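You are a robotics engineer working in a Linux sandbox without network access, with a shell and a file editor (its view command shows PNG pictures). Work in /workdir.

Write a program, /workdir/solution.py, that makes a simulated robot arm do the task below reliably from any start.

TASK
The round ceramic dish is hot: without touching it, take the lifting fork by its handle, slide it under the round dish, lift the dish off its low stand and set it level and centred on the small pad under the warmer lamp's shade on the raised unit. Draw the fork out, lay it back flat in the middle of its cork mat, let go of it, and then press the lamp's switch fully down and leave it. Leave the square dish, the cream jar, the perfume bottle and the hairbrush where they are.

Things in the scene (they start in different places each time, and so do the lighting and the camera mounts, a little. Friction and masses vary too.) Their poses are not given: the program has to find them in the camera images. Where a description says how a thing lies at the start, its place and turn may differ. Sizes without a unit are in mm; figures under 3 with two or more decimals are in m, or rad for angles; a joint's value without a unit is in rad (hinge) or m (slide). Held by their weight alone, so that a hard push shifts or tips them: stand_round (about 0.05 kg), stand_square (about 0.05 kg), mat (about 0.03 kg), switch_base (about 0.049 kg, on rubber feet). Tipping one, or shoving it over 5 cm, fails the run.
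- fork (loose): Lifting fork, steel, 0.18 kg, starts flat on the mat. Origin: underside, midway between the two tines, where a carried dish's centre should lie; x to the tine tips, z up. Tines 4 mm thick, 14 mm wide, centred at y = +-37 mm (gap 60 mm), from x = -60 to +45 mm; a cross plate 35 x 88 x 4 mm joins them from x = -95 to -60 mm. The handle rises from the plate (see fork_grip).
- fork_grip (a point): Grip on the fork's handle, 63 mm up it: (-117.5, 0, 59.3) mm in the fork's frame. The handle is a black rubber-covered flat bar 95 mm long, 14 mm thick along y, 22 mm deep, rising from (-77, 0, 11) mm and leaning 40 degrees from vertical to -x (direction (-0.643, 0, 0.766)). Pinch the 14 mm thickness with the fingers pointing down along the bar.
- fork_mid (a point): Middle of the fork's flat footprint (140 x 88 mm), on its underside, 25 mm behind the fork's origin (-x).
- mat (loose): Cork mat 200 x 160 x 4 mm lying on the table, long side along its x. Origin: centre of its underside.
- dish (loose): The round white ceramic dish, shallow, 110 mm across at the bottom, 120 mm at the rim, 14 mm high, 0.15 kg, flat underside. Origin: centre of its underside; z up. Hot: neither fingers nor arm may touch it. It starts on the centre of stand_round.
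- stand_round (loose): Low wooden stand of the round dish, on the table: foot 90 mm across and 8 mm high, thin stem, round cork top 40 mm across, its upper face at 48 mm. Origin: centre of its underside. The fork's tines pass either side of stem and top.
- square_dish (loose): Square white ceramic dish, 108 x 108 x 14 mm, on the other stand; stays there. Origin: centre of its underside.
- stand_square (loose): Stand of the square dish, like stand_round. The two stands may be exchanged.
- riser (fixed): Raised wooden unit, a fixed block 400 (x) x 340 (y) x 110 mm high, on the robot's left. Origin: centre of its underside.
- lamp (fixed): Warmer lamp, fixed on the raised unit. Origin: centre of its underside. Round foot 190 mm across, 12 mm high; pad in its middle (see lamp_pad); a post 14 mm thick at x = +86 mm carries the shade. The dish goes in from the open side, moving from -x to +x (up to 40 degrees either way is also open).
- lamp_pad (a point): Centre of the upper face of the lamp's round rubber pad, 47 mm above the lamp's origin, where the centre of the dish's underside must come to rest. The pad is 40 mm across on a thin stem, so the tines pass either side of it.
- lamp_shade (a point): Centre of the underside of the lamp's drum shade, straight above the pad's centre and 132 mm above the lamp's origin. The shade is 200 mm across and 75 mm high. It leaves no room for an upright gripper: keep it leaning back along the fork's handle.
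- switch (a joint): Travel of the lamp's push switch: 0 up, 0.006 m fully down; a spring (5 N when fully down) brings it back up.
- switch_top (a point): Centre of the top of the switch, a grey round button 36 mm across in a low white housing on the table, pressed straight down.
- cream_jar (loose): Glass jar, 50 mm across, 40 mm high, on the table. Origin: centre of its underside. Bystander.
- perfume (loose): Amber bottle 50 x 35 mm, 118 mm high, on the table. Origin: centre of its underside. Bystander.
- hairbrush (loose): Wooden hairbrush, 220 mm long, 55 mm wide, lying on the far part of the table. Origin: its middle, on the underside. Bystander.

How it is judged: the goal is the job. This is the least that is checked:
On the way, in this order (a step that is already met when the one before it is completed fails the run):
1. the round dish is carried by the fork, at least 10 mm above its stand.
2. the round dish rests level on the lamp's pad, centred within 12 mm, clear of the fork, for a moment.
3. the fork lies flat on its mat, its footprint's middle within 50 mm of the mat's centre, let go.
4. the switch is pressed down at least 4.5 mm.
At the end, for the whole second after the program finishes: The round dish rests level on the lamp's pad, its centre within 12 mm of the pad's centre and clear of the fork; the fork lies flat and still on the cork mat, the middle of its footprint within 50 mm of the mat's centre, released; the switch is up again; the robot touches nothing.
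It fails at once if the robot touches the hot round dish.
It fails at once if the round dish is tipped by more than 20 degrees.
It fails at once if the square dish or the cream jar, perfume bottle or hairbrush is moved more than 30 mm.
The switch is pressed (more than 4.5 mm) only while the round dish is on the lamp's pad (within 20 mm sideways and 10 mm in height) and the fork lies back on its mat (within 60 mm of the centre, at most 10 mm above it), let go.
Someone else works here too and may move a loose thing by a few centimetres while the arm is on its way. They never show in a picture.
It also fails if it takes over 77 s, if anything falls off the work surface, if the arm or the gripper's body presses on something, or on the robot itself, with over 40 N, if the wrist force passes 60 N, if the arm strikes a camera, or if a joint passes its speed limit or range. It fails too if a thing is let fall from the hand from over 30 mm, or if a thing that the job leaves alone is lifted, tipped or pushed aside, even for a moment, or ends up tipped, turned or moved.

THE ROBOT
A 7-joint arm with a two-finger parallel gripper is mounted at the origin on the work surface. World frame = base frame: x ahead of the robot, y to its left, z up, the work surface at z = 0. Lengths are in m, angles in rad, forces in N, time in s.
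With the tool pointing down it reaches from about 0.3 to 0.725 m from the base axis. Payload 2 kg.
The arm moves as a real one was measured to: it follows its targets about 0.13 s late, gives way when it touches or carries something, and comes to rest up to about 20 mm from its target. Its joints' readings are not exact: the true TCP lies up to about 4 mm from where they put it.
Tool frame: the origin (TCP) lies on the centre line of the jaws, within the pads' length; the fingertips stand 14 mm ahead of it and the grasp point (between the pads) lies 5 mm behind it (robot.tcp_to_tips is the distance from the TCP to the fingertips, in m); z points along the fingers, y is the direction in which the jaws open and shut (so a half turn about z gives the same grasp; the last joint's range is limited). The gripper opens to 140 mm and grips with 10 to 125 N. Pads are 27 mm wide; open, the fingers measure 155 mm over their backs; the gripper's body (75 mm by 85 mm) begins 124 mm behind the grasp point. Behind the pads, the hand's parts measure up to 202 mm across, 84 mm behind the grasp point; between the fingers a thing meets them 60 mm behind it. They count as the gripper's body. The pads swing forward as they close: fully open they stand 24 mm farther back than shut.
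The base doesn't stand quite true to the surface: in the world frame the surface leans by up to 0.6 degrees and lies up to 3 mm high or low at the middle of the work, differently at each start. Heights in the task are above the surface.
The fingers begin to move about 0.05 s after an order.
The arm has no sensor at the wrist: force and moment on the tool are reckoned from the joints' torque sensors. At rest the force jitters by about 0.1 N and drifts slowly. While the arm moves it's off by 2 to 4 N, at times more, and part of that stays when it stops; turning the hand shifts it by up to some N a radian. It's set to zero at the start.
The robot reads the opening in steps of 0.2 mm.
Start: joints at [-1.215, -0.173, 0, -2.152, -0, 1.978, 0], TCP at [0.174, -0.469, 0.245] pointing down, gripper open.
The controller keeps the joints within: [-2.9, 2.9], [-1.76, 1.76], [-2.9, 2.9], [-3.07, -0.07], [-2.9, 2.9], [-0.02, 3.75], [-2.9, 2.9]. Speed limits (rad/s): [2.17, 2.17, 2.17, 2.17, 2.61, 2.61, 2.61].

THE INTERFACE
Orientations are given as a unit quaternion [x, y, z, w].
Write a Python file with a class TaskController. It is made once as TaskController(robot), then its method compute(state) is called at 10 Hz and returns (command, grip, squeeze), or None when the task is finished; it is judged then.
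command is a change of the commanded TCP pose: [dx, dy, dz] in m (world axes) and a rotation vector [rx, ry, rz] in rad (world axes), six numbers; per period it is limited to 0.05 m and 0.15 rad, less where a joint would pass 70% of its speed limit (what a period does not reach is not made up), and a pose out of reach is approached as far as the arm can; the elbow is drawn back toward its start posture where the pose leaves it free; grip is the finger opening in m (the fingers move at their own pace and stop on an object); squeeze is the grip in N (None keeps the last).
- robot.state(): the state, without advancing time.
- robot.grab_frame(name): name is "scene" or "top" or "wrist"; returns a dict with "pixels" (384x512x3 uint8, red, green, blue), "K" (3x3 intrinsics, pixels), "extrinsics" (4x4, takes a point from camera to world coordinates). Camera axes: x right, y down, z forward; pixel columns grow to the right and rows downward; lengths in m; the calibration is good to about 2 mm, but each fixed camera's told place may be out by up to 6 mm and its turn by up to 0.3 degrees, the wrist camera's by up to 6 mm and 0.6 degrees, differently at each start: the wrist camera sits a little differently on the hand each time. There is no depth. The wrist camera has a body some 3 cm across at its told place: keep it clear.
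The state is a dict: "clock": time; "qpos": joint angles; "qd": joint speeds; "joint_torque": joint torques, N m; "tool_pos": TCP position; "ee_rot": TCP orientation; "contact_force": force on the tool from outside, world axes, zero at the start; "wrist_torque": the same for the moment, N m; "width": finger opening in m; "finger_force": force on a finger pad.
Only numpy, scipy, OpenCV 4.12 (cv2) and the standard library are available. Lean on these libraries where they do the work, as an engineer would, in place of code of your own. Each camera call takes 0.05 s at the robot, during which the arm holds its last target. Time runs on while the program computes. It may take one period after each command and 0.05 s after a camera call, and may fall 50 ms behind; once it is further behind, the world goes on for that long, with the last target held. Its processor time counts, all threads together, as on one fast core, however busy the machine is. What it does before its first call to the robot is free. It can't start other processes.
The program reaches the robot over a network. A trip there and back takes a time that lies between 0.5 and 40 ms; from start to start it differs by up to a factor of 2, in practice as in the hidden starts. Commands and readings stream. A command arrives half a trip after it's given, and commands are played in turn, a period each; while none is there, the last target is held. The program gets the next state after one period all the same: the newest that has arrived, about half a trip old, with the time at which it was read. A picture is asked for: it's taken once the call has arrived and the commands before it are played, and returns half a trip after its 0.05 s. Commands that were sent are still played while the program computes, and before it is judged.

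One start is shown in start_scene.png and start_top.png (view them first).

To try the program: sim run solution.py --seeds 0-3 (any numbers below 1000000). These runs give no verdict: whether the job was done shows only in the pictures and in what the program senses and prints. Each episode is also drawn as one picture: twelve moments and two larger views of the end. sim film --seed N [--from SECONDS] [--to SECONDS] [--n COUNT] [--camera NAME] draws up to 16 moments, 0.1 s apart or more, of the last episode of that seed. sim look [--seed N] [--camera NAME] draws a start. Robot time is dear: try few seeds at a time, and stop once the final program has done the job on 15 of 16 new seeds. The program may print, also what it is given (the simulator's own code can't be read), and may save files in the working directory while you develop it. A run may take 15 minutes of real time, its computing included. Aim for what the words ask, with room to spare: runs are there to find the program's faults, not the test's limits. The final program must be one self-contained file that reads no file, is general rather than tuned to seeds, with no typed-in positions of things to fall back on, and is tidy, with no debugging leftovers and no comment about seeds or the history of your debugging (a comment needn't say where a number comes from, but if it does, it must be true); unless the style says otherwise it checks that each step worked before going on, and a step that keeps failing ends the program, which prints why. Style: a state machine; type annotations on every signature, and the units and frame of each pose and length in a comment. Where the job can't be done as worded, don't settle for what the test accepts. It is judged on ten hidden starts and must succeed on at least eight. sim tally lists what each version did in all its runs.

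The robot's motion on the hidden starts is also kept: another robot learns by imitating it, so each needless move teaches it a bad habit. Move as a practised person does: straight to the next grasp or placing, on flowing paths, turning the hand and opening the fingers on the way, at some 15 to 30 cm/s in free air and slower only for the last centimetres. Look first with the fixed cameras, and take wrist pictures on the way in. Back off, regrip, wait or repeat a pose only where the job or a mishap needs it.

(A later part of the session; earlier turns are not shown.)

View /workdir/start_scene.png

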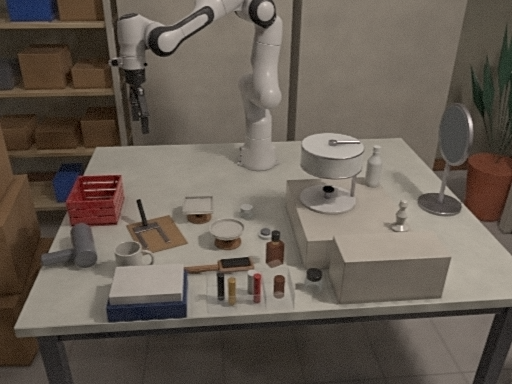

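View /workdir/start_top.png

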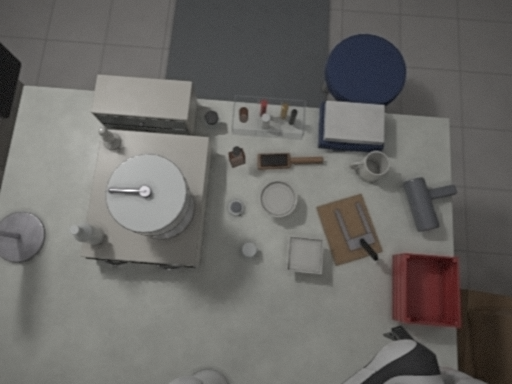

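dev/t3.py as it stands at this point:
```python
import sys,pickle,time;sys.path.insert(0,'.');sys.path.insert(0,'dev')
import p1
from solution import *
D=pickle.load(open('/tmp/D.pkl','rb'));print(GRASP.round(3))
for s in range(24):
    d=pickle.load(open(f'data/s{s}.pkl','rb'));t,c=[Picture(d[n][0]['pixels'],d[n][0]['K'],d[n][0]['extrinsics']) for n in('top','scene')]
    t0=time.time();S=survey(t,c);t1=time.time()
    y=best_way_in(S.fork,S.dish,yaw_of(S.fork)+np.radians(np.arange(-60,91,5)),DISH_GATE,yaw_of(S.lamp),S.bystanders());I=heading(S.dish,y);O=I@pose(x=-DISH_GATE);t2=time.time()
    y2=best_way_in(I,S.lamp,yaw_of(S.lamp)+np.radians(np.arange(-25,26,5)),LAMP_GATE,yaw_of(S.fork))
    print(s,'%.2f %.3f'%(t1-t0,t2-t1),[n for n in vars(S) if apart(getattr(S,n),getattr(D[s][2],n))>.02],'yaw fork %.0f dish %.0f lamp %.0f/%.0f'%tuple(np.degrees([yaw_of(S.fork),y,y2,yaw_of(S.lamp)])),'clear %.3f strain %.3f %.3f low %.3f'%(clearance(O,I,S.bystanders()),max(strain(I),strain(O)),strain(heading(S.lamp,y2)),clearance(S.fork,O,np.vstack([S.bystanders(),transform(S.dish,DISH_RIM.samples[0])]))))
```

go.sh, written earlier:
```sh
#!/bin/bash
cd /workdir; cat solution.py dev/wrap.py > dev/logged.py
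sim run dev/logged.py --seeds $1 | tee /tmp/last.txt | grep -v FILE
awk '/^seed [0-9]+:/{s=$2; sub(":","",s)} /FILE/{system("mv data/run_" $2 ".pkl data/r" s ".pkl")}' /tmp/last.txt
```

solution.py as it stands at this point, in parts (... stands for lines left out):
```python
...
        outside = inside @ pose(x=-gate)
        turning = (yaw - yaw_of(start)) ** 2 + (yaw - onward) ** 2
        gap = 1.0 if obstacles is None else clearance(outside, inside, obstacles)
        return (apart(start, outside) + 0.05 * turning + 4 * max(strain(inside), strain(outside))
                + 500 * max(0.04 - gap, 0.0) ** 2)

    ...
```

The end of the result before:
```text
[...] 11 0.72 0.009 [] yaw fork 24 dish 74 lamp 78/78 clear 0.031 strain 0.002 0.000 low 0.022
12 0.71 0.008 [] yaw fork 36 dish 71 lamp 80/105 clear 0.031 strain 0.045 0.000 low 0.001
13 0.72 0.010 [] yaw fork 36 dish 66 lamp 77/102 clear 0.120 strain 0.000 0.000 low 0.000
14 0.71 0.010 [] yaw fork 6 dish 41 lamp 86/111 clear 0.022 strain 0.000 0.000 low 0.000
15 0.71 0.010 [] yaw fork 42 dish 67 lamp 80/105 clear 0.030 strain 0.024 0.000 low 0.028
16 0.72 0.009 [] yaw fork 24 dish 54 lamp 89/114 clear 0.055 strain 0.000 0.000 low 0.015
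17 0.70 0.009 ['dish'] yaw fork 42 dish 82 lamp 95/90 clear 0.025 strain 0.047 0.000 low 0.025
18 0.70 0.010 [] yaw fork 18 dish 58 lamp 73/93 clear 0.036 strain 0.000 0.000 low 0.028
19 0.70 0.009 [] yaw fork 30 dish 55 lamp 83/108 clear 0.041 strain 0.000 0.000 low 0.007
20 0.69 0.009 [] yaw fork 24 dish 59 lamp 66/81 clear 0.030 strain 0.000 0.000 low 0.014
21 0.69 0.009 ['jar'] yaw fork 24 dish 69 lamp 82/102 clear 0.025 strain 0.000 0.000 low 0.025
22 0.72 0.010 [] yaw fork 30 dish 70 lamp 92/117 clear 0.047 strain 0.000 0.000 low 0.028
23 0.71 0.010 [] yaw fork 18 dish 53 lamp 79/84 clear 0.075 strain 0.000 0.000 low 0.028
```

```bash
cd /workdir; sed -i 's/+ 4 \* max(strain(inside), strain(outside))$/+ 80 * max(strain(inside), strain(outside)) ** 2/' solution.py; python3 dev/t3.py | sed -n '14p;17p;19p;22p'
cat > dev/rep.py <<'E'
import sys,pickle;sys.path.insert(0,'.')
from solution import *
import solution as S
np.set_printoptions(precision=1,suppress=True,linewidth=220,sign=' ',floatmode='fixed')
mode=sys.argv[1]
for s in sys.argv[2:]:
    L=pickle.load(open(f'data/r{s}.pkl','rb'));log=L['log'];print('== seed',s,'mount',(L['mount']-L['told'])[:3,3]*1e3,'hold',difference(L['hold'],GRASP)[:3]*1e3,np.degrees(difference(L['hold'],GRASP)[3:]),'cpu max %.2f'%max(l['cpu'] for l in log[2:]))
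    if 't' in mode:
        for i,l in enumerate(log):
            v=(l['T']-log[max(i-1,0)]['T'])[:3,3];r=[log[max(i-j,0)]['ref'] for j in(2,3,4)];e=(r[0]*.3+r[1]*.6+r[2]*.1-l['T'])[:3,3]*1e3
            print(i,'%.2f'%l['clock'],l['tag'][:11],l['T'][:3,3]*1e3,'v%.0f'%(np.linalg.norm(v)/max(1e-3,l['clock']-log[max(i-1,0)]['clock'])*1e3),'e',e,'tr',l['trim'][:3]*1e3,'Fz%.1f w%.0f'%(l['contact_force'][2],l['width']*1e3))
    ims=[]
    for c in L['loc']:
        if 'l' in mode: print('  %3d %-14s'%(c['k'],c['who']),c['F'][:3,3]*1e3,'yaw %.1f q %.2f'%(np.degrees(yaw_of(c['F'])),c['q']),'moved',(c['F']-c['guess'])[:3,3]*1e3)
        f=L['pics'][c['pic']];p=Picture(f['pixels'],f['K'],c['cam']);o=[getattr(S,n) for n in c['outs']]
        U=np.vstack([p.project(transform(c['F'],x.silhouette(transform(np.linalg.inv(c['F']),c['cam'][:3,3]))[0])) for x in o])
        V=np.clip(U,0,[511,383]);m=(V.max(0)+V.min(0))/2;n=int(np.clip((V.max(0)-V.min(0)).max()+50,100,384));a=np.clip((m-n/2).astype(int),0,[512-n,384-n])
        im=cv2.resize(f['pixels'][a[1]:a[1]+n,a[0]:a[0]+n],(320,320),interpolation=cv2.INTER_CUBIC)
        for u in U[::3]: cv2.circle(im,tuple(np.rint(np.clip((u-a+.5)*320/n-.5,-9,999)).astype(int)),1,(255,0,0),-1)
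        cv2.putText(im,'%s %.2f'%(c['who'],c['q']),(3,15),0,.5,(255,255,0),1);ims.append(im)
    ims+=[ims[0]*0]*(-len(ims)%6);cv2.imwrite(f'pics/loc{s}.png',np.vstack([np.hstack(ims[i:i+6]) for i in range(0,len(ims),6)])[...,::-1])
E
dev/go.sh 4-4; python3 dev/rep.py tl 4
```

```text
9 0.63 0.008 [] yaw fork 36 dish 76 lamp 86/111 clear 0.000 strain 0.000 0.000 low 0.000
12 0.63 0.008 [] yaw fork 36 dish 71 lamp 80/105 clear 0.031 strain 0.045 0.000 low 0.001
14 0.64 0.008 [] yaw fork 6 dish 41 lamp 86/111 clear 0.022 strain 0.000 0.000 low 0.000
17 0.64 0.008 ['dish'] yaw fork 42 dish 82 lamp 95/90 clear 0.025 strain 0.047 0.000 low 0.025
seed 4: ran (26.12 s, 0.76 s of it while the program computed)
  peaks (forces smoothed over 0.04 s; joint_speed as a share of its limit): {'wrist_N': 16.9, 'joint_speed': 0.46}
  printed:
    Done: the dish is on the pad, the fork on its mat, and the switch was pressed.
seed 4 drawn, picture: /workdir/pics/film_26_4.png
1 run
== seed 4 mount [ 2.3  0.0 -5.2] hold [ 0.4 -0.5  1.0] [-0.1 -0.1 -0.3] cpu max 0.03
0 0.00 reach_fork [ 174.1 -468.6  244.7] v0 e [ 1.2  0.9 -0.8] tr [ 0.0  0.0  0.0] Fz0.0 w140
1 1.04 reach_fork [ 174.1 -468.6  244.7] v0 e [ 1.2  0.9 -0.8] tr [ 0.0  0.0 -0.0] Fz-0.3 w134
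2 1.14 reach_fork [ 174.9 -468.0  244.0] v11 e [ 0.5  0.3 -0.1] tr [ 0.0  0.0  0.0] Fz-0.1 w109
3 1.24 reach_fork [ 177.6 -465.3  241.9] v44 e [-1.1 -1.7  1.3] tr [-0.1 -0.3  0.2] Fz0.4 w84
4 1.34 reach_fork [ 182.5 -460.0  238.0] v82 e [-2.0 -4.1  2.8] tr [-0.3 -1.0  0.7] Fz0.9 w61
5 1.44 reach_fork [ 189.5 -452.9  232.4] v115 e [-2.4 -6.5  4.2] tr [-0.7 -2.4  1.6] Fz0.9 w60
6 1.54 reach_fork [ 198.0 -445.5  226.3] v127 e [-2.0 -7.8  4.9] tr [-1.1 -4.1  2.6] Fz-0.3 w60
7 1.64 reach_fork [ 207.2 -439.3  220.5] v126 e [-1.5 -7.3  4.8] tr [-1.5 -5.7  3.7] Fz-1.2 w60
8 1.74 reach_fork [ 217.3 -433.9  214.9] v127 e [-1.8 -5.8  4.3] tr [-1.9 -7.0  4.6] Fz-1.0 w60
9 1.84 reach_fork [ 228.0 -428.8  209.5] v130 e [-2.7 -4.0  3.6] tr [-2.5 -7.9  5.4] Fz-1.0 w60
10 1.94 reach_fork [ 238.9 -423.5  204.1] v132 e [-3.7 -2.4  2.9] tr [-3.3 -8.4  6.1] Fz-0.8 w60
11 2.04 reach_fork [ 249.1 -418.3  199.0] v126 e [-4.1 -0.8  2.0] tr [-4.2 -8.6  6.5] Fz-0.9 w60
12 2.14 reach_fork [ 258.9 -413.9  194.3] v117 e [-4.0  1.7  0.6] tr [-5.1 -8.2  6.7] Fz-0.8 w60
13 2.24 reach_fork [ 267.9 -408.9  189.9] v112 e [-3.1  3.6 -1.1] tr [-5.8 -7.4  6.4] Fz-1.0 w60
14 2.41 reach_fork [ 277.7 -401.6  181.6] v89 e [-3.1  3.2  1.2] tr [-5.5 -6.1  6.1] Fz-0.2 w60
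15 2.51 reach_fork [ 285.9 -397.3  177.4] v101 e [-1.3  5.9 -0.7] tr [-5.3 -4.4  5.6] Fz-1.0 w60
16 2.61 reach_fork [ 295.9 -392.0  171.5] v127 e [-0.9  8.1 -1.2] tr [-5.4 -2.6  5.3] Fz0.2 w60
17 2.71 reach_fork [ 307.5 -384.8  163.4] v158 e [-1.7  8.7 -0.2] tr [-5.8 -0.7  5.2] Fz-0.4 w60
18 2.81 reach_fork [ 321.0 -375.3  153.4] v194 e [-4.0  6.9  1.7] tr [-6.6  0.8  5.5] Fz-0.0 w60
19 2.91 reach_fork [ 334.4 -364.3  142.1] v207 e [-5.6  3.4  3.6] tr [-7.9  1.5  6.3] Fz-0.8 w60
20 3.01 reach_fork [ 345.5 -353.5  130.7] v192 e [-5.2 -0.3  4.7] tr [-9.1  1.4  7.3] Fz-1.3 w60
21 3.17 reach_fork [ 355.7 -339.6  116.1] v136 e [-4.6 -8.1  8.7] tr [-9.2  0.1  8.2] Fz-1.4 w60
22 3.27 reach_fork [ 359.9 -336.2  111.6] v71 e [ 0.5 -6.6  2.7] tr [-8.7 -1.2  8.3] Fz-0.6 w60
23 3.38 reach_fork [ 365.3 -333.4  107.7] v72 e [ 3.6 -4.8 -3.4] tr [-7.9 -2.3  7.6] Fz0.1 w60
24 3.48 reach_fork [ 372.1 -330.3  102.4] v91 e [ 4.6 -4.0 -7.8] tr [-7.0 -3.2  5.9] Fz-0.1 w60
25 3.64 reach_fork [ 381.3 -324.8   89.8] v100 e [ 2.4 -6.1 -4.2] tr [-5.9 -4.3  4.2] Fz-0.9 w60
26 3.74 reach_fork [ 384.7 -322.6   82.4] v84 e [ 5.2 -5.4 -4.8] tr [-4.5 -5.3  2.9] Fz-0.5 w60
27 3.84 reach_fork [ 387.7 -320.8   75.2] v79 e [ 7.2 -5.0 -4.1] tr [-3.0 -6.5  2.1] Fz-0.3 w60
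28 3.94 reach_fork [ 391.0 -320.0   69.5] v67 e [ 7.5 -4.2 -3.1] tr [-1.4 -7.4  1.5] Fz-1.0 w60
29 4.04 reach_fork [ 394.6 -320.4   65.7] v53 e [ 6.5 -2.6 -2.4] tr [-0.1 -8.1  1.0] Fz-1.2 w60
30 4.14 reach_fork [ 397.8 -321.7   63.4] v42 e [ 4.7 -0.7 -2.1] tr [ 0.9 -8.2  0.6] Fz-0.6 w60
31 4.24 reach_fork [ 400.4 -323.0   62.1] v31 e [ 3.0  0.9 -2.0] tr [ 1.6 -8.0  0.2] Fz-0.7 w60
32 4.34 reach_fork [ 402.0 -323.9   61.4] v20 e [ 1.7  2.0 -1.7] tr [ 1.9 -7.6 -0.1] Fz-0.8 w60
33 4.44 reach_fork [ 403.0 -324.3   61.0] v11 e [ 0.8  2.5 -1.3] tr [ 2.1 -7.1 -0.4] Fz-0.8 w60
34 4.54 reach_fork [ 403.5 -324.2   60.8] v6 e [ 0.2  2.4 -1.1] tr [ 2.1 -6.5 -0.6] Fz-0.9 w60
35 4.64 reach_fork [ 403.9 -323.9   60.7] v5 e [-0.2  2.1 -1.0] tr [ 2.1 -6.1 -0.9] Fz-0.9 w60
36 4.74 grip_fork [ 404.3 -323.7   60.7] v5 e [-0.6  1.8 -1.0] tr [ 2.1 -6.1 -0.9] Fz-0.7 w60
37 4.84 grip_fork [ 404.6 -323.5   60.7] v4 e [-0.9  1.6 -1.0] tr [ 2.1 -6.1 -0.9] Fz-0.8 w54
38 5.01 grip_fork [ 404.8 -323.3   60.7] v2 e [-1.1  1.4 -0.9] tr [ 2.1 -6.1 -0.9] Fz1.9 w13
39 5.11 slide_under [ 405.1 -323.5   60.9] v4 e [-1.4  1.7 -1.1] tr [ 1.8 -5.7 -1.1] Fz1.3 w12
40 5.33 slide_under [ 405.1 -323.5   60.9] v0 e [-1.4  1.7 -1.1] tr [ 1.5 -5.3 -1.3] Fz1.4 w12
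41 5.43 slide_under [ 405.1 -323.5   60.9] v1 e [-1.4  1.9 -0.7] tr [ 1.2 -4.9 -1.4] Fz2.0 w12
42 5.53 slide_under [ 405.5 -323.2   61.1] v5 e [-1.6  2.4  1.5] tr [ 0.9 -4.4 -0.9] Fz-1.5 w12
43 5.63 slide_under [ 405.9 -322.2   62.4] v17 e [-1.1  2.0  5.2] tr [ 0.8 -4.0  0.4] Fz-3.7 w12
44 5.73 slide_under [ 406.8 -319.6   66.6] v50 e [ 0.6 -0.9  7.9] tr [ 1.0 -4.2  2.1] Fz-4.0 w12
45 5.83 slide_under [ 410.1 -317.4   75.5] v97 e [ 2.0 -4.4  6.0] tr [ 1.6 -5.3  3.3] Fz-3.4 w12
46 5.93 slide_under [ 415.8 -317.6   86.1] v121 e [ 3.1 -6.2  0.5] tr [ 2.4 -6.7  3.2] Fz-2.5 w12
47 6.03 slide_under [ 422.3 -320.5   94.5] v110 e [ 4.9 -6.0 -5.6] tr [ 3.5 -8.0  1.9] Fz-3.3 w12
48 6.13 slide_under [ 430.5 -324.1   98.5] v98 e [ 5.6 -4.9 -9.3] tr [ 4.7 -9.0 -0.2] Fz-2.7 w12
49 6.23 slide_under [ 441.3 -325.6   97.7] v110 e [ 4.1 -5.0 -8.9] tr [ 5.7 -9.9 -2.2] Fz-1.0 w12
50 6.33 slide_under [ 454.1 -325.0   93.1] v136 e [ 1.2 -5.3 -4.8] tr [  5.9 -10.9  -3.2] Fz-1.0 w12
51 6.50 slide_under [ 475.0 -321.4   81.4] v145 e [-9.8 -5.6  6.3] tr [  4.7 -11.5  -1.9] Fz-2.5 w12
52 6.60 slide_under [ 482.5 -317.4   75.8] v102 e [-8.0 -3.2 11.4] tr [  3.3 -11.8   0.6] Fz-2.2 w12
53 6.70 slide_under [ 489.7 -311.3   73.9] v96 e [-7.5 -0.2 13.0] tr [  1.5 -11.7   3.4] Fz-3.7 w12
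54 6.80 slide_under [ 497.2 -303.7   76.0] v109 e [-8.8  3.1 10.7] tr [ -0.5 -11.0   5.8] Fz-2.8 w12
55 6.90 slide_under [ 503.9 -295.4   79.6] v112 e [-10.4   6.4   7.0] tr [-2.8 -9.6  7.4] Fz-2.9 w12
56 7.07 slide_under [ 510.7 -280.8   85.6] v103 e [-12.8   3.7   1.1] tr [-5.2 -7.6  7.6] Fz-2.3 w12
57 7.17 slide_under [ 512.4 -272.6   87.2] v86 e [-10.0   7.3  -0.6] tr [-7.2 -5.5  7.5] Fz-2.5 w12
58 7.27 slide_under [ 514.0 -262.3   87.7] v104 e [-7.0  8.3 -1.2] tr [-8.8 -3.7  7.2] Fz-2.2 w12
59 7.37 slide_under [ 515.8 -250.7   87.6] v117 e [-4.7  6.6 -1.2] tr [-9.9 -2.4  6.9] Fz-2.6 w12
60 7.47 slide_under [ 516.9 -240.0   87.3] v108 e [-2.6  3.8 -1.0] tr [-10.5  -1.7   6.7] Fz-3.5 w12
61 7.63 slide_under [ 516.4 -228.4   86.9] v69 e [ 0.3 -1.8 -0.6] tr [-10.3  -1.7   6.6] Fz-3.9 w12
62 7.73 slide_under [ 515.4 -225.9   86.8] v27 e [ 2.8 -0.3 -0.6] tr [-9.6 -1.7  6.4] Fz-4.0 w12
63 7.83 slide_under [ 514.7 -224.9   86.6] v13 e [ 4.4  0.9 -0.4] tr [-8.7 -1.6  6.4] Fz-4.2 w12
64 7.93 slide_under [ 514.6 -224.4   86.3] v6 e [ 5.1  1.7 -0.2] tr [-7.6 -1.2  6.3] Fz-3.9 w12
65 8.03 slide_under [ 515.0 -224.2   86.1] v5 e [ 4.9  1.9 -0.0] tr [-6.5 -0.8  6.3] Fz-4.2 w12
66 8.13 slide_under [ 515.6 -223.9   86.2] v7 e [ 4.2  1.6 -0.1] tr [-5.6 -0.5  6.3] Fz-4.3 w12
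67 8.23 slide_under [ 516.4 -223.3   86.2] v9 e [ 3.5  1.0 -0.2] tr [-4.8 -0.3  6.2] Fz-4.2 w12
68 8.33 slide_under [ 517.1 -222.6   86.3] v10 e [ 2.8  0.3 -0.2] tr [-4.2 -0.2  6.2] Fz-3.8 w12
69 8.43 carry_dish [ 517.7 -221.9   86.3] v9 e [ 2.2 -0.4 -0.3] tr [-3.7 -0.3  6.1] Fz-3.9 w12
70 8.53 carry_dish [ 518.1 -221.4   86.4] v7 e [ 1.8 -0.9 -0.3] tr [-3.3 -0.5  6.1] Fz-4.0 w12
71 8.63 carry_dish [ 518.2 -221.0   86.4] v4 e [ 1.6 -1.3 -0.1] tr [-3.0 -0.8  6.1] Fz-4.0 w12
72 8.73 carry_dish [ 518.3 -220.7   86.4] v3 e [ 1.5 -1.5  0.7] tr [-2.6 -1.1  6.3] Fz-4.2 w12
73 8.83 carry_dish [ 518.5 -220.8   86.7] v4 e [ 1.4 -1.5  2.2] tr [-2.3 -1.4  6.9] Fz-4.3 w12
74 8.93 carry_dish [ 518.8 -221.1   88.3] v17 e [ 1.0 -1.1  3.6] tr [-2.1 -1.7  7.7] Fz-4.2 w12
75 9.03 carry_dish [ 519.1 -221.1   91.9] v36 e [ 0.7 -1.1  3.8] tr [-2.0 -1.9  8.6] Fz-4.5 w12
76 9.13 carry_dish [ 519.9 -221.2   98.2] v63 e [-0.0 -1.1  2.5] tr [-2.0 -2.2  9.3] Fz-3.7 w12
77 9.23 carry_dish [ 520.7 -222.2  107.2] v92 e [-0.9 -0.0  1.0] tr [-2.1 -2.2  9.8] Fz-4.5 w12
78 9.33 carry_dish [ 520.8 -224.0  119.0] v119 e [-0.9  1.8  0.8] tr [-2.4 -1.8 10.3] Fz-5.6 w12
79 9.43 carry_dish [ 520.4 -225.0  135.1] v161 e [-0.6  2.8  0.4] tr [-2.5 -1.1 10.6] Fz-5.3 w12
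80 9.53 carry_dish [ 520.2 -224.0  155.2] v201 e [-0.7  2.8 -0.4] tr [-2.7 -0.3 10.5] Fz-4.3 w12
81 9.69 carry_dish [ 517.4 -217.5  185.1] v194 e [  0.9  -0.6 -10.4] tr [-2.7  0.1  9.7] Fz-4.2 w12
82 9.79 carry_dish [ 515.1 -211.7  199.3] v155 e [ 0.6  0.7 -6.9] tr [-2.8  0.9  8.7] Fz-4.5 w12
83 9.89 carry_dish [ 513.1 -200.7  210.2] v156 e [-1.6  1.7 -4.2] tr [-3.3  1.5  7.5] Fz-3.6 w12
84 9.99 carry_dish [ 511.1 -184.3  216.9] v178 e [-5.5  1.5 -2.3] tr [-4.5  2.0  6.7] Fz-4.1 w12
85 10.09 carry_dish [ 505.9 -162.8  220.7] v225 e [-7.3 -1.2 -1.9] tr [-6.2  1.8  6.1] Fz-4.1 w12
86 10.19 carry_dish [ 497.8 -139.5  222.0] v247 e [-6.6 -4.5 -1.8] tr [-7.6  0.8  5.6] Fz-3.6 w12
87 10.29 carry_dish [ 488.3 -117.6  221.5] v239 e [-4.7 -6.4 -1.0] tr [-8.6 -0.6  5.4] Fz-3.3 w12
88 10.39 carry_dish [478.2 -97.4 220.4] v226 e [-2.2 -6.5  0.1] tr [-9.1 -2.1  5.4] Fz-4.7 w12
89 10.49 carry_dish [468.5 -78.6 219.6] v212 e [ 0.2 -5.4  0.9] tr [-9.0 -3.4  5.6] Fz-3.2 w12
90 10.59 carry_dish [459.9 -60.7 219.2] v199 e [ 1.9 -3.8  1.3] tr [-8.5 -4.3  5.9] Fz-4.1 w12
91 10.69 carry_dish [453.1 -43.2 219.1] v187 e [ 3.0 -2.3  1.4] tr [-7.8 -4.8  6.2] Fz-4.7 w12
92 10.79 carry_dish [448.3 -26.4 219.1] v175 e [ 3.5 -1.0  1.5] tr [-6.9 -5.1  6.6] Fz-5.2 w12
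93 10.96 carry_dish [443.2  -3.3 218.5] v142 e [ 5.8 -7.0  2.0] tr [-5.8 -5.2  7.0] Fz-4.6 w12
94 11.06 carry_dish [ 441.8    5.9  218.7] v93 e [ 5.6 -1.0  2.2] tr [-4.6 -4.8  7.5] Fz-4.3 w12
95 11.16 carry_dish [ 441.8   15.3  219.4] v95 e [ 4.3  2.1  2.5] tr [-3.6 -4.4  8.1] Fz-4.2 w12
96 11.32 carry_dish [ 443.5   31.4  220.5] v97 e [ 2.5 -2.2  2.4] tr [-2.9 -3.8  8.7] Fz-4.5 w12
97 11.43 carry_dish [ 444.8   39.4  221.5] v82 e [ 1.8  0.9  2.4] tr [-2.5 -3.1  9.3] Fz-3.9 w12
98 11.53 carry_dish [ 447.1   48.8  223.0] v97 e [ 0.8  2.0  2.5] tr [-2.3 -2.6  9.8] Fz-4.8 w12
99 11.62 carry_dish [ 449.7   59.8  224.6] v115 e [-0.3  1.7  2.2] tr [-2.3 -2.2 10.3] Fz-4.9 w12
100 11.72 carry_dish [ 452.3   72.1  226.0] v127 e [-1.0  0.7  1.7] tr [-2.5 -2.0 10.7] Fz-4.5 w12
101 11.82 carry_dish [ 454.6   84.9  227.1] v130 e [-1.2 -0.4  1.2] tr [-2.8 -2.1 10.9] Fz-4.2 w12
102 11.93 carry_dish [ 456.6   97.6  227.7] v129 e [-0.9 -1.0  0.8] tr [-3.0 -2.3 11.1] Fz-4.3 w12
103 12.03 carry_dish [ 458.4  109.7  228.1] v123 e [-0.3 -1.1  0.6] tr [-3.1 -2.6 11.2] Fz-4.5 w12
104 12.19 carry_dish [ 460.0  125.5  227.9] v95 e [ 0.3 -5.6  0.9] tr [-2.8 -2.9 11.4] Fz-5.0 w12
105 12.29 carry_dish [ 460.9  131.2  227.6] v58 e [ 1.3 -1.5  1.2] tr [-2.5 -2.9 11.6] Fz-5.0 w12
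106 12.39 carry_dish [ 462.0  136.4  227.4] v54 e [ 1.6  1.0  1.4] tr [-2.2 -2.8 11.9] Fz-3.6 w12
107 12.49 carry_dish [ 463.0  141.6  227.5] v52 e [ 1.8  1.8  1.4] tr [-1.8 -2.5 12.2] Fz-4.7 w12
108 12.59 carry_dish [ 463.6  146.1  227.8] v46 e [ 2.1  1.9  1.0] tr [-1.3 -2.1 12.5] Fz-4.8 w12
109 12.69 carry_dish [ 464.0  149.6  228.3] v35 e [ 2.3  1.9  0.5] tr [-0.8 -1.8 12.6] Fz-4.0 w12
110 12.79 carry_dish [ 464.4  152.0  228.9] v25 e [ 2.4  2.0 -0.1] tr [-0.3 -1.4 12.6] Fz-4.0 w12
111 12.89 carry_dish [ 464.8  153.4  229.6] v16 e [ 2.3  2.0 -0.8] tr [ 0.2 -1.0 12.4] Fz-4.6 w12
112 12.99 carry_dish [ 465.2  154.1  230.4] v11 e [ 2.0  1.8 -1.5] tr [ 0.6 -0.6 12.1] Fz-4.3 w12
113 13.09 carry_dish [ 465.5  154.5  231.1] v9 e [ 1.7  1.4 -2.2] tr [ 1.0 -0.3 11.6] Fz-4.4 w12
114 13.19 carry_dish [ 465.9  155.0  231.7] v9 e [ 1.3  0.9 -2.8] tr [ 1.3 -0.1 11.0] Fz-4.0 w12
115 13.29 carry_dish [ 466.2  155.7  232.2] v9 e [ 1.1  0.2 -3.4] tr [ 1.5 -0.1 10.2] Fz-4.0 w12
116 13.39 set_dish_do [ 466.4  156.6  232.7] v10 e [ 0.8 -0.7 -3.8] tr [ 1.7 -0.2  9.4] Fz-3.8 w12
117 13.49 set_dish_do [ 466.5  157.5  233.0] v10 e [ 0.7 -1.6 -4.2] tr [ 1.9 -0.6  8.4] Fz-3.9 w12
118 13.59 set_dish_do [ 466.6  158.3  233.0] v8 e [ 0.6 -2.3 -4.2] tr [ 2.0 -1.1  7.5] Fz-3.8 w12
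119 13.69 set_dish_do [ 466.7  159.0  231.9] v13 e [ 0.5 -3.1 -3.7] tr [ 2.1 -1.8  6.6] Fz-3.7 w12
120 13.79 set_dish_do [ 466.9  159.7  229.5] v25 e [ 0.4 -3.8 -2.7] tr [ 2.2 -2.6  6.0] Fz-3.9 w12
121 13.89 set_dish_do [ 467.1  159.9  226.0] v35 e [ 0.1 -4.0 -1.3] tr [ 2.2 -3.5  5.6] Fz-3.9 w12
122 13.99 set_dish_do [ 467.3  159.4  222.0] v41 e [-0.1 -3.5 -0.0] tr [ 2.2 -4.2  5.6] Fz-4.2 w12
123 14.09 set_dish_do [ 467.5  158.6  217.9] v41 e [-0.3 -2.7  0.9] tr [ 2.1 -4.8  5.8] Fz-3.3 w12
124 14.19 set_dish_do [ 467.7  157.7  214.3] v38 e [-0.5 -1.7  1.4] tr [ 2.0 -5.2  6.1] Fz-4.0 w12
125 14.29 set_dish_do [ 467.9  156.9  211.1] v33 e [-0.7 -1.0  1.5] tr [ 1.9 -5.4  6.5] Fz-4.5 w12
126 14.39 set_dish_do [ 467.9  156.4  208.4] v27 e [-0.7 -0.4  1.2] tr [ 1.7 -5.5  6.8] Fz-3.4 w12
127 14.49 set_dish_do [ 467.9  156.4  207.7] v7 e [-0.7 -0.5 -0.7] tr [ 1.6 -5.6  6.7] Fz-2.7 w12
128 14.59 return_fork [ 468.2  156.6  208.0] v4 e [-1.0 -0.6 -2.7] tr [ 1.4 -5.8  6.1] Fz-2.8 w12
129 14.69 return_fork [ 468.3  156.6  207.8] v2 e [-1.0 -0.7 -3.5] tr [ 1.1 -5.9  5.4] Fz-2.7 w12
130 14.79 return_fork [ 467.6  155.2  207.0] v18 e [-0.5  0.5 -3.1] tr [ 1.0 -5.9  4.7] Fz-2.1 w12
131 14.89 return_fork [ 466.3  149.5  204.7] v62 e [ 0.5  4.7 -0.8] tr [ 1.1 -5.0  4.6] Fz-2.6 w12
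132 14.99 return_fork [ 465.7  141.6  202.5] v82 e [ 0.5  9.1  1.4] tr [ 1.2 -3.2  4.9] Fz-2.7 w12
133 15.09 return_fork [ 465.8  133.3  201.4] v84 e [-0.8 11.4  2.5] tr [ 1.0 -0.9  5.4] Fz-3.0 w12
134 15.19 return_fork [ 464.9  124.8  201.0] v86 e [-1.6 10.8  2.8] tr [ 0.6  1.3  6.0] Fz-2.7 w12
135 15.29 return_fork [ 462.7  115.3  200.7] v97 e [-1.8  8.5  3.1] tr [ 0.2  3.1  6.7] Fz-3.5 w12
136 15.39 return_fork [ 459.6  104.0  200.2] v118 e [-1.3  6.1  3.6] tr [-0.1  4.4  7.5] Fz-2.0 w12
137 15.49 return_fork [ 455.9   90.6  199.6] v139 e [-0.5  4.5  4.3] tr [-0.3  5.3  8.4] Fz-2.8 w12
138 15.59 return_fork [ 452.0   75.9  199.2] v152 e [ 0.3  3.6  4.7] tr [-0.2  6.1  9.5] Fz-2.6 w12
139 15.69 return_fork [ 448.4   60.4  200.5] v160 e [ 0.8  3.1  3.7] tr [-0.0  6.8 10.3] Fz-2.3 w12
140 15.79 return_fork [ 444.6   43.9  203.1] v171 e [ 1.4  2.5  1.9] tr [  0.3   7.2  10.8] Fz-1.7 w12
141 15.89 return_fork [ 440.3   26.2  206.5] v186 e [ 2.1  1.7 -0.0] tr [  0.7   7.5  10.8] Fz-2.3 w12
142 15.99 return_fork [ 435.8    6.8  210.2] v202 e [ 2.9  0.9 -1.7] tr [  1.4   7.6  10.4] Fz-3.7 w12
143 16.09 return_fork [432.0 -14.4 213.5] v218 e [ 3.2  0.4 -3.1] tr [ 2.1  7.6  9.7] Fz-3.1 w12
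144 16.26 return_fork [428.3 -48.6 215.7] v207 e [ 3.8 11.2 -4.4] tr [ 2.7  7.7  8.7] Fz-3.8 w12
145 16.36 return_fork [427.4 -66.2 214.3] v176 e [ 2.1  4.0 -3.4] tr [ 3.1  7.4  7.9] Fz-2.3 w12
146 16.46 return_fork [425.5 -87.5 211.2] v216 e [ 2.0 -0.6 -2.0] tr [ 3.5  7.1  7.4] Fz-1.8 w12
147 16.56 return_fork [ 422.6 -114.0  206.1] v271 e [ 3.4 -0.9  0.5] tr [ 4.3  6.9  7.4] Fz-2.7 w12
148 16.66 return_fork [ 420.9 -141.4  202.0] v278 e [ 3.7 -0.5  1.4] tr [ 5.1  6.8  7.7] Fz-2.7 w12
149 16.76 return_fork [ 420.8 -169.1  199.1] v279 e [ 2.6 -0.1  0.8] tr [ 5.7  6.8  7.9] Fz-3.4 w12
150 16.86 return_fork [ 421.2 -197.1  197.1] v280 e [ 0.9  0.5 -0.7] tr [ 5.9  7.0  7.7] Fz-2.9 w12
151 16.96 return_fork [ 421.4 -224.5  195.1] v275 e [-0.5  0.6 -2.3] tr [ 5.8  7.1  7.2] Fz-2.1 w12
152 17.06 return_fork [ 420.9 -251.1  192.2] v267 e [-1.2  0.1 -3.2] tr [ 5.5  7.2  6.5] Fz-2.3 w12
153 17.16 return_fork [ 419.9 -276.4  187.6] v257 e [-1.3 -1.1 -3.4] tr [ 5.2  7.1  5.6] Fz-1.8 w12
154 17.32 return_fork [ 416.5 -307.8  175.0] v204 e [ 1.0  5.9  2.0] tr [ 5.3  6.5  5.0] Fz-1.6 w12
155 17.43 return_fork [ 416.1 -319.9  164.8] v158 e [ 0.4 -2.4  1.2] tr [ 5.4  5.3  4.5] Fz-1.6 w12
156 17.52 return_fork [ 415.4 -330.3  150.2] v179 e [ 0.0 -6.3  0.5] tr [ 5.4  4.3  4.4] Fz-1.9 w12
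157 17.62 return_fork [ 414.6 -338.0  131.7] v201 e [ 0.1 -7.0  0.7] tr [ 5.4  3.0  4.5] Fz-2.2 w12
158 17.79 return_fork [ 411.8 -341.0   99.2] v196 e [ 2.3 -7.7 14.0] tr [ 5.9  1.3  6.0] Fz-3.3 w12
159 17.89 return_fork [ 411.9 -340.1   85.8] v134 e [ 2.1 -9.4 10.7] tr [ 6.4 -0.8  7.7] Fz-2.5 w12
160 17.99 return_fork [ 413.0 -339.6   76.4] v95 e [ 0.8 -9.9  7.5] tr [ 6.5 -3.0  9.6] Fz-3.0 w12
161 18.09 return_fork [ 414.0 -340.3   70.7] v58 e [-0.2 -9.1  4.7] tr [ 6.5 -5.0 10.9] Fz-2.8 w12
162 18.19 return_fork [ 414.3 -342.2   68.4] v30 e [-0.6 -7.0  2.2] tr [ 6.3 -6.5 11.5] Fz-2.4 w12
163 18.29 lay_fork_do [ 414.3 -344.9   68.4] v27 e [-0.7 -4.3 -0.6] tr [ 6.3 -6.5 11.5] Fz-3.0 w12
164 18.39 lay_fork_do [ 414.1 -347.5   69.1] v27 e [-0.5 -1.6 -2.7] tr [ 6.3 -6.5 11.5] Fz-2.7 w12
165 18.49 lay_fork_do [ 414.0 -349.0   69.2] v16 e [-0.3 -0.1 -4.1] tr [ 6.3 -6.5 11.5] Fz-2.6 w12
166 18.59 lay_fork_do [ 414.2 -349.6   68.5] v10 e [-0.6  0.5 -5.6] tr [ 6.3 -6.5 11.5] Fz-2.7 w12
167 18.69 lay_fork_do [ 414.6 -349.6   66.7] v18 e [-1.0  0.5 -6.4] tr [ 6.3 -6.5 11.5] Fz-2.6 w12
168 18.79 lay_fork_do [ 414.9 -349.4   64.3] v25 e [-1.2  0.3 -6.4] tr [ 6.3 -6.5 11.5] Fz-2.2 w12
169 18.89 lay_fork_do [ 415.0 -349.3   61.7] v26 e [-1.4  0.2 -6.3] tr [ 6.3 -6.5 11.5] Fz-2.0 w12
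170 18.99 lay_fork_do [ 415.8 -349.7   60.9] v11 e [-2.1  0.6 -8.0] tr [ 6.3 -6.5 11.5] Fz0.4 w12
171 19.09 lay_fork_do [ 416.2 -349.9   60.7] v5 e [ -2.5   0.8 -10.3] tr [ 6.3 -6.5 11.5] Fz-0.9 w18
172 19.19 reach_switc [ 416.7 -350.4   60.2] v9 e [ -3.1   1.3 -11.5] tr [ 5.7 -6.3  9.1] Fz-0.9 w43
173 19.29 reach_switc [ 417.3 -350.5   59.9] v7 e [ -3.7   1.4 -11.5] tr [ 4.8 -6.0  6.6] Fz-1.2 w60
174 19.39 reach_switc [ 417.1 -351.0   60.1] v6 e [ -3.9   1.7 -11.1] tr [ 3.8 -5.7  4.3] Fz-0.8 w60
175 19.49 reach_switc [ 413.3 -353.8   59.5] v47 e [-2.4  3.1 -7.4] tr [ 3.1 -5.1  3.0] Fz-0.7 w60
176 19.59 reach_switc [ 405.6 -358.1   59.5] v88 e [ 0.0  4.7 -0.3] tr [ 2.9 -4.2  3.2] Fz-2.4 w60
177 19.69 reach_switc [ 396.0 -363.2   64.3] v119 e [ 1.4  5.2  6.1] tr [ 3.1 -3.1  4.8] Fz-2.4 w60
178 19.79 reach_switc [ 385.4 -369.0   76.1] v168 e [ 1.3  5.7  9.2] tr [ 3.4 -1.6  6.9] Fz-2.5 w60
179 19.89 reach_switc [ 376.2 -373.5   93.5] v201 e [-0.2  7.5  8.4] tr [ 3.6  0.5  8.6] Fz-1.1 w60
180 20.05 reach_switc [ 371.5 -373.3  121.8] v182 e [-2.8 10.8 -5.1] tr [ 2.8  3.8  8.4] Fz-1.6 w60
181 20.15 reach_switc [ 373.9 -358.5  134.0] v193 e [-7.6  7.5 -5.7] tr [ 1.3  6.4  7.4] Fz-0.8 w60
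182 20.25 reach_switc [ 380.8 -334.2  141.0] v262 e [-11.8   2.1  -5.1] tr [-1.1  7.2  6.1] Fz-0.6 w60
183 20.35 reach_switc [ 391.1 -304.3  143.9] v318 e [-15.4  -3.9  -4.0] tr [-4.4  6.4  5.1] Fz-0.4 w60
184 20.45 reach_switc [ 401.4 -271.8  144.7] v340 e [-17.1 -10.5  -2.8] tr [-8.1  4.1  4.5] Fz-0.1 w60
185 20.55 reach_switc [ 409.0 -240.8  144.9] v320 e [-15.6 -15.5  -1.5] tr [-11.5   0.7   4.1] Fz-0.1 w60
186 20.65 reach_switc [ 413.7 -213.0  145.4] v281 e [-11.2 -17.1  -0.6] tr [-14.0  -3.1   4.0] Fz-1.3 w60
187 20.75 reach_switc [ 416.8 -188.4  146.5] v248 e [ -5.3 -15.6  -0.2] tr [-15.2  -6.6   4.0] Fz-0.8 w60
188 20.85 reach_switc [ 420.2 -165.7  148.0] v231 e [  0.4 -12.3  -0.3] tr [-15.1  -9.3   3.9] Fz0.5 w60
189 20.95 reach_switc [ 424.8 -143.3  149.8] v229 e [ 4.8 -8.6 -0.6] tr [-14.1 -11.2   3.8] Fz-0.1 w60
190 21.05 reach_switc [ 430.1 -120.6  150.6] v233 e [ 8.5 -5.2 -0.1] tr [-12.2 -12.4   3.7] Fz-0.4 w60
191 21.15 reach_switc [437.1 -97.8 151.5] v239 e [10.6 -1.9  0.5] tr [ -9.8 -12.8   3.8] Fz-0.5 w60
192 21.25 reach_switc [444.8 -74.1 154.2] v250 e [12.0  0.5 -0.8] tr [ -7.2 -12.8   3.6] Fz0.5 w60
193 21.35 reach_switc [451.2 -49.6 156.5] v254 e [14.6  1.8 -2.2] tr [ -4.0 -12.4   3.1] Fz-0.2 w60
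194 21.52 reach_switc [464.1 -14.3 156.2] v226 e [10.4 -8.3 -2.6] tr [ -1.0 -12.0   2.1] Fz0.6 w60
195 21.62 reach_switc [471.3  -3.1 152.3] v139 e [10.8  3.7 -2.9] tr [  1.6 -10.3   1.0] Fz0.8 w60
196 21.72 reach_switc [ 477.2    7.5  143.6] v149 e [10.2 12.4 -3.2] tr [ 3.7 -7.9 -0.0] Fz2.6 w60
197 21.88 reach_switc [ 483.1   23.4  118.8] v180 e [  7.6  10.3   7.4] tr [ 5.6 -4.9 -0.1] Fz1.2 w54
198 21.98 reach_switc [ 486.4   28.2  102.3] v175 e [  6.1  13.5   5.7] tr [ 7.0 -1.8  0.2] Fz0.9 w29
199 22.08 reach_switc [ 489.2   32.4   84.5] v185 e [  4.0  12.7   4.4] tr [ 7.8  0.9  1.3] Fz0.7 w4
200 22.18 reach_switc [ 490.8   36.9   67.7] v175 e [ 2.6  9.1  4.5] tr [ 8.4  2.9  2.6] Fz0.1 w0
201 22.28 reach_switc [ 491.5   41.5   54.3] v141 e [ 1.8  4.7  5.2] tr [ 8.8  3.9  4.0] Fz-0.3 w0
202 22.38 reach_switc [ 492.2   45.3   46.0] v92 e [ 1.1  0.9  5.1] tr [ 9.0  4.1  5.4] Fz-0.3 w0
203 22.48 reach_switc [ 493.1   47.7   42.4] v45 e [ 0.2 -1.6  3.8] tr [ 9.1  3.7  6.4] Fz0.0 w0
204 22.58 press_switc [ 494.1   48.8   41.9] v15 e [-0.8 -2.7  1.5] tr [ 9.1  3.7  6.4] Fz0.4 w0
205 22.68 press_switc [ 495.1   49.6   42.1] v13 e [-1.8 -3.4 -0.0] tr [ 9.1  3.7  6.4] Fz0.3 w0
206 22.78 press_switc [ 495.7   49.5   41.8] v7 e [-2.4 -3.4 -1.0] tr [ 9.1  3.7  6.4] Fz0.1 w0
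207 22.88 press_switc [ 496.2   48.7   41.4] v11 e [-2.9 -2.5 -2.9] tr [ 9.1  3.7  6.4] Fz0.3 w0
208 22.98 press_switc [ 496.8   48.0   40.7] v11 e [-3.4 -1.9 -4.7] tr [ 9.1  3.7  6.4] Fz0.1 w0
209 23.08 press_switc [ 497.1   48.0   39.1] v16 e [-3.8 -1.9 -5.6] tr [ 9.1  3.7  6.4] Fz1.0 w0
210 23.18 press_switc [ 497.3   48.3   36.8] v23 e [-4.0 -2.2 -5.8] tr [ 9.1  3.7  6.4] Fz2.6 w0
211 23.28 press_switc [ 497.3   48.3   35.0] v18 e [-4.0 -2.2 -6.6] tr [ 9.1  3.7  6.4] Fz4.3 w0
212 23.38 press_switc [ 497.3   48.3   33.8] v12 e [-3.9 -2.2 -7.8] tr [ 9.1  3.7  6.4] Fz4.6 w0
213 23.48 press_switc [ 497.3   48.3   32.7] v11 e [-3.9 -2.2 -9.2] tr [ 9.1  3.7  6.4] Fz5.5 w0
214 23.58 press_switc [ 497.3   48.3   31.4] v13 e [ -3.9  -2.1 -10.5] tr [ 9.1  3.7  6.4] Fz8.1 w0
215 23.68 press_switc [ 497.3   48.3   31.2] v3 e [ -4.0  -2.1 -12.7] tr [ 9.1  3.7  6.4] Fz16.4 w0
216 23.78 press_switc [ 497.3   48.3   31.2] v0 e [ -4.0  -2.1 -15.2] tr [ 9.1  3.7  6.4] Fz15.9 w0
217 23.88 press_switc [ 497.3   48.3   31.3] v1 e [ -4.0  -2.2 -16.6] tr [ 9.1  3.7  6.4] Fz13.6 w0
218 23.98 press_switc [ 497.4   48.4   31.4] v2 e [ -4.0  -2.2 -14.8] tr [ 9.1  3.7  6.4] Fz8.8 w0
219 24.08 press_switc [ 497.8   48.4   31.9] v7 e [ -4.5  -2.3 -10.3] tr [ 9.1  3.7  6.4] Fz5.0 w0
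220 24.18 press_switc [ 499.6   48.6   35.1] v37 e [-6.3 -2.4 -5.7] tr [ 9.1  3.7  6.4] Fz2.7 w0
221 24.28 press_switc [ 502.5   48.8   42.0] v75 e [-9.2 -2.6 -2.3] tr [ 9.1  3.7  6.4] Fz-0.2 w0
222 24.38 press_switc [ 505.0   48.9   51.5] v98 e [-11.7  -2.8  -0.2] tr [ 9.1  3.7  6.4] Fz-0.5 w0
223 24.48 press_switc [ 506.5   48.9   62.4] v110 e [-13.2  -2.7   0.1] tr [ 9.1  3.7  6.4] Fz-1.4 w0
224 24.58 press_switc [ 507.0   48.8   72.8] v104 e [-13.7  -2.7  -0.8] tr [ 9.1  3.7  6.4] Fz0.1 w0
225 24.68 end [ 506.9   48.9   80.7] v79 e [-13.6  -2.7  -2.0] tr [ 9.1  3.7  6.4] Fz0.7 w0
    0 measure_mount  [-2.2  0.6 -5.2] yaw 0.4 q 0.97 moved [-2.2  0.6 -5.2]
   13 aim_at_fork    [ 507.6 -276.3    4.0] yaw 24.2 q 0.91 moved [ 0.6  2.7  0.0]
   20 aim_at_fork    [ 507.9 -274.8    4.2] yaw 24.2 q 0.90 moved [ 0.3  1.5  0.1]
   24 aim_at_fork    [ 507.8 -274.6    4.2] yaw 24.4 q 0.88 moved [-0.1  0.2  0.1]
   39 grip_fork      [ 508.3 -275.5    4.4] yaw 24.7 q 0.84 moved [-1.0  0.8  0.2]
   39 aim_under_dish [ 558.0 -113.6   48.3] yaw 0.0 q 0.56 moved [ 0.0  3.4 -0.1]
   50 aim_under_dish [ 557.2 -115.0   48.2] yaw 0.0 q 0.61 moved [-0.8 -1.4 -0.1]
   55 aim_under_dish [ 558.9 -114.9   47.8] yaw -0.0 q 0.65 moved [ 1.7  0.1 -0.4]
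   60 aim_under_dish [ 558.8 -115.4   47.6] yaw 0.0 q 0.80 moved [-0.1 -0.5 -0.2]
   80 measure_load   [-2.1  0.1  3.9] yaw -0.0 q 0.55 moved [-2.1  0.1 -0.1]
   92 measure_load   [-2.1  0.1  4.0] yaw -0.0 q 0.81 moved [-2.1  0.1 -0.0]
   92 aim_at_pad     [ 489.8  270.8  114.0] yaw 99.0 q 0.58 moved [-4.2 -9.2  4.0]
   95 measure_load   [-2.2  0.0  4.0] yaw -0.0 q 0.77 moved [-2.2  0.0 -0.0]
   95 aim_at_pad     [ 488.0  265.6  118.4] yaw 99.0 q 0.47 moved [-1.8 -5.2  4.4]
  103 aim_at_shade   [ 495.6  266.0  118.3] yaw 98.8 q 0.53 moved [ 7.6  0.4 -0.0]
  143 check_dish     [ 486.4  254.6  165.4] yaw 99.1 q 0.52 moved [ -1.6 -11.0  -0.0]
  153 aim_at_mat     [ 491.0 -305.8    0.3] yaw 29.2 q 0.46 moved [-1.0  0.2 -0.1]
  157 aim_at_mat     [ 490.9 -305.2    0.2] yaw 29.2 q 0.65 moved [-0.1  0.6 -0.2]
  179 check_fork     [ 516.2 -293.2    4.6] yaw 29.2 q 0.85 moved [ 1.2  0.4 -0.0]
  193 aim_at_button  [ 492.8   46.4    0.2] yaw -0.0 q 0.94 moved [-5.2  1.4  0.2]
  196 aim_at_button  [ 493.3   46.1    0.5] yaw -0.0 q 0.86 moved [ 0.5 -0.2  0.2]
```

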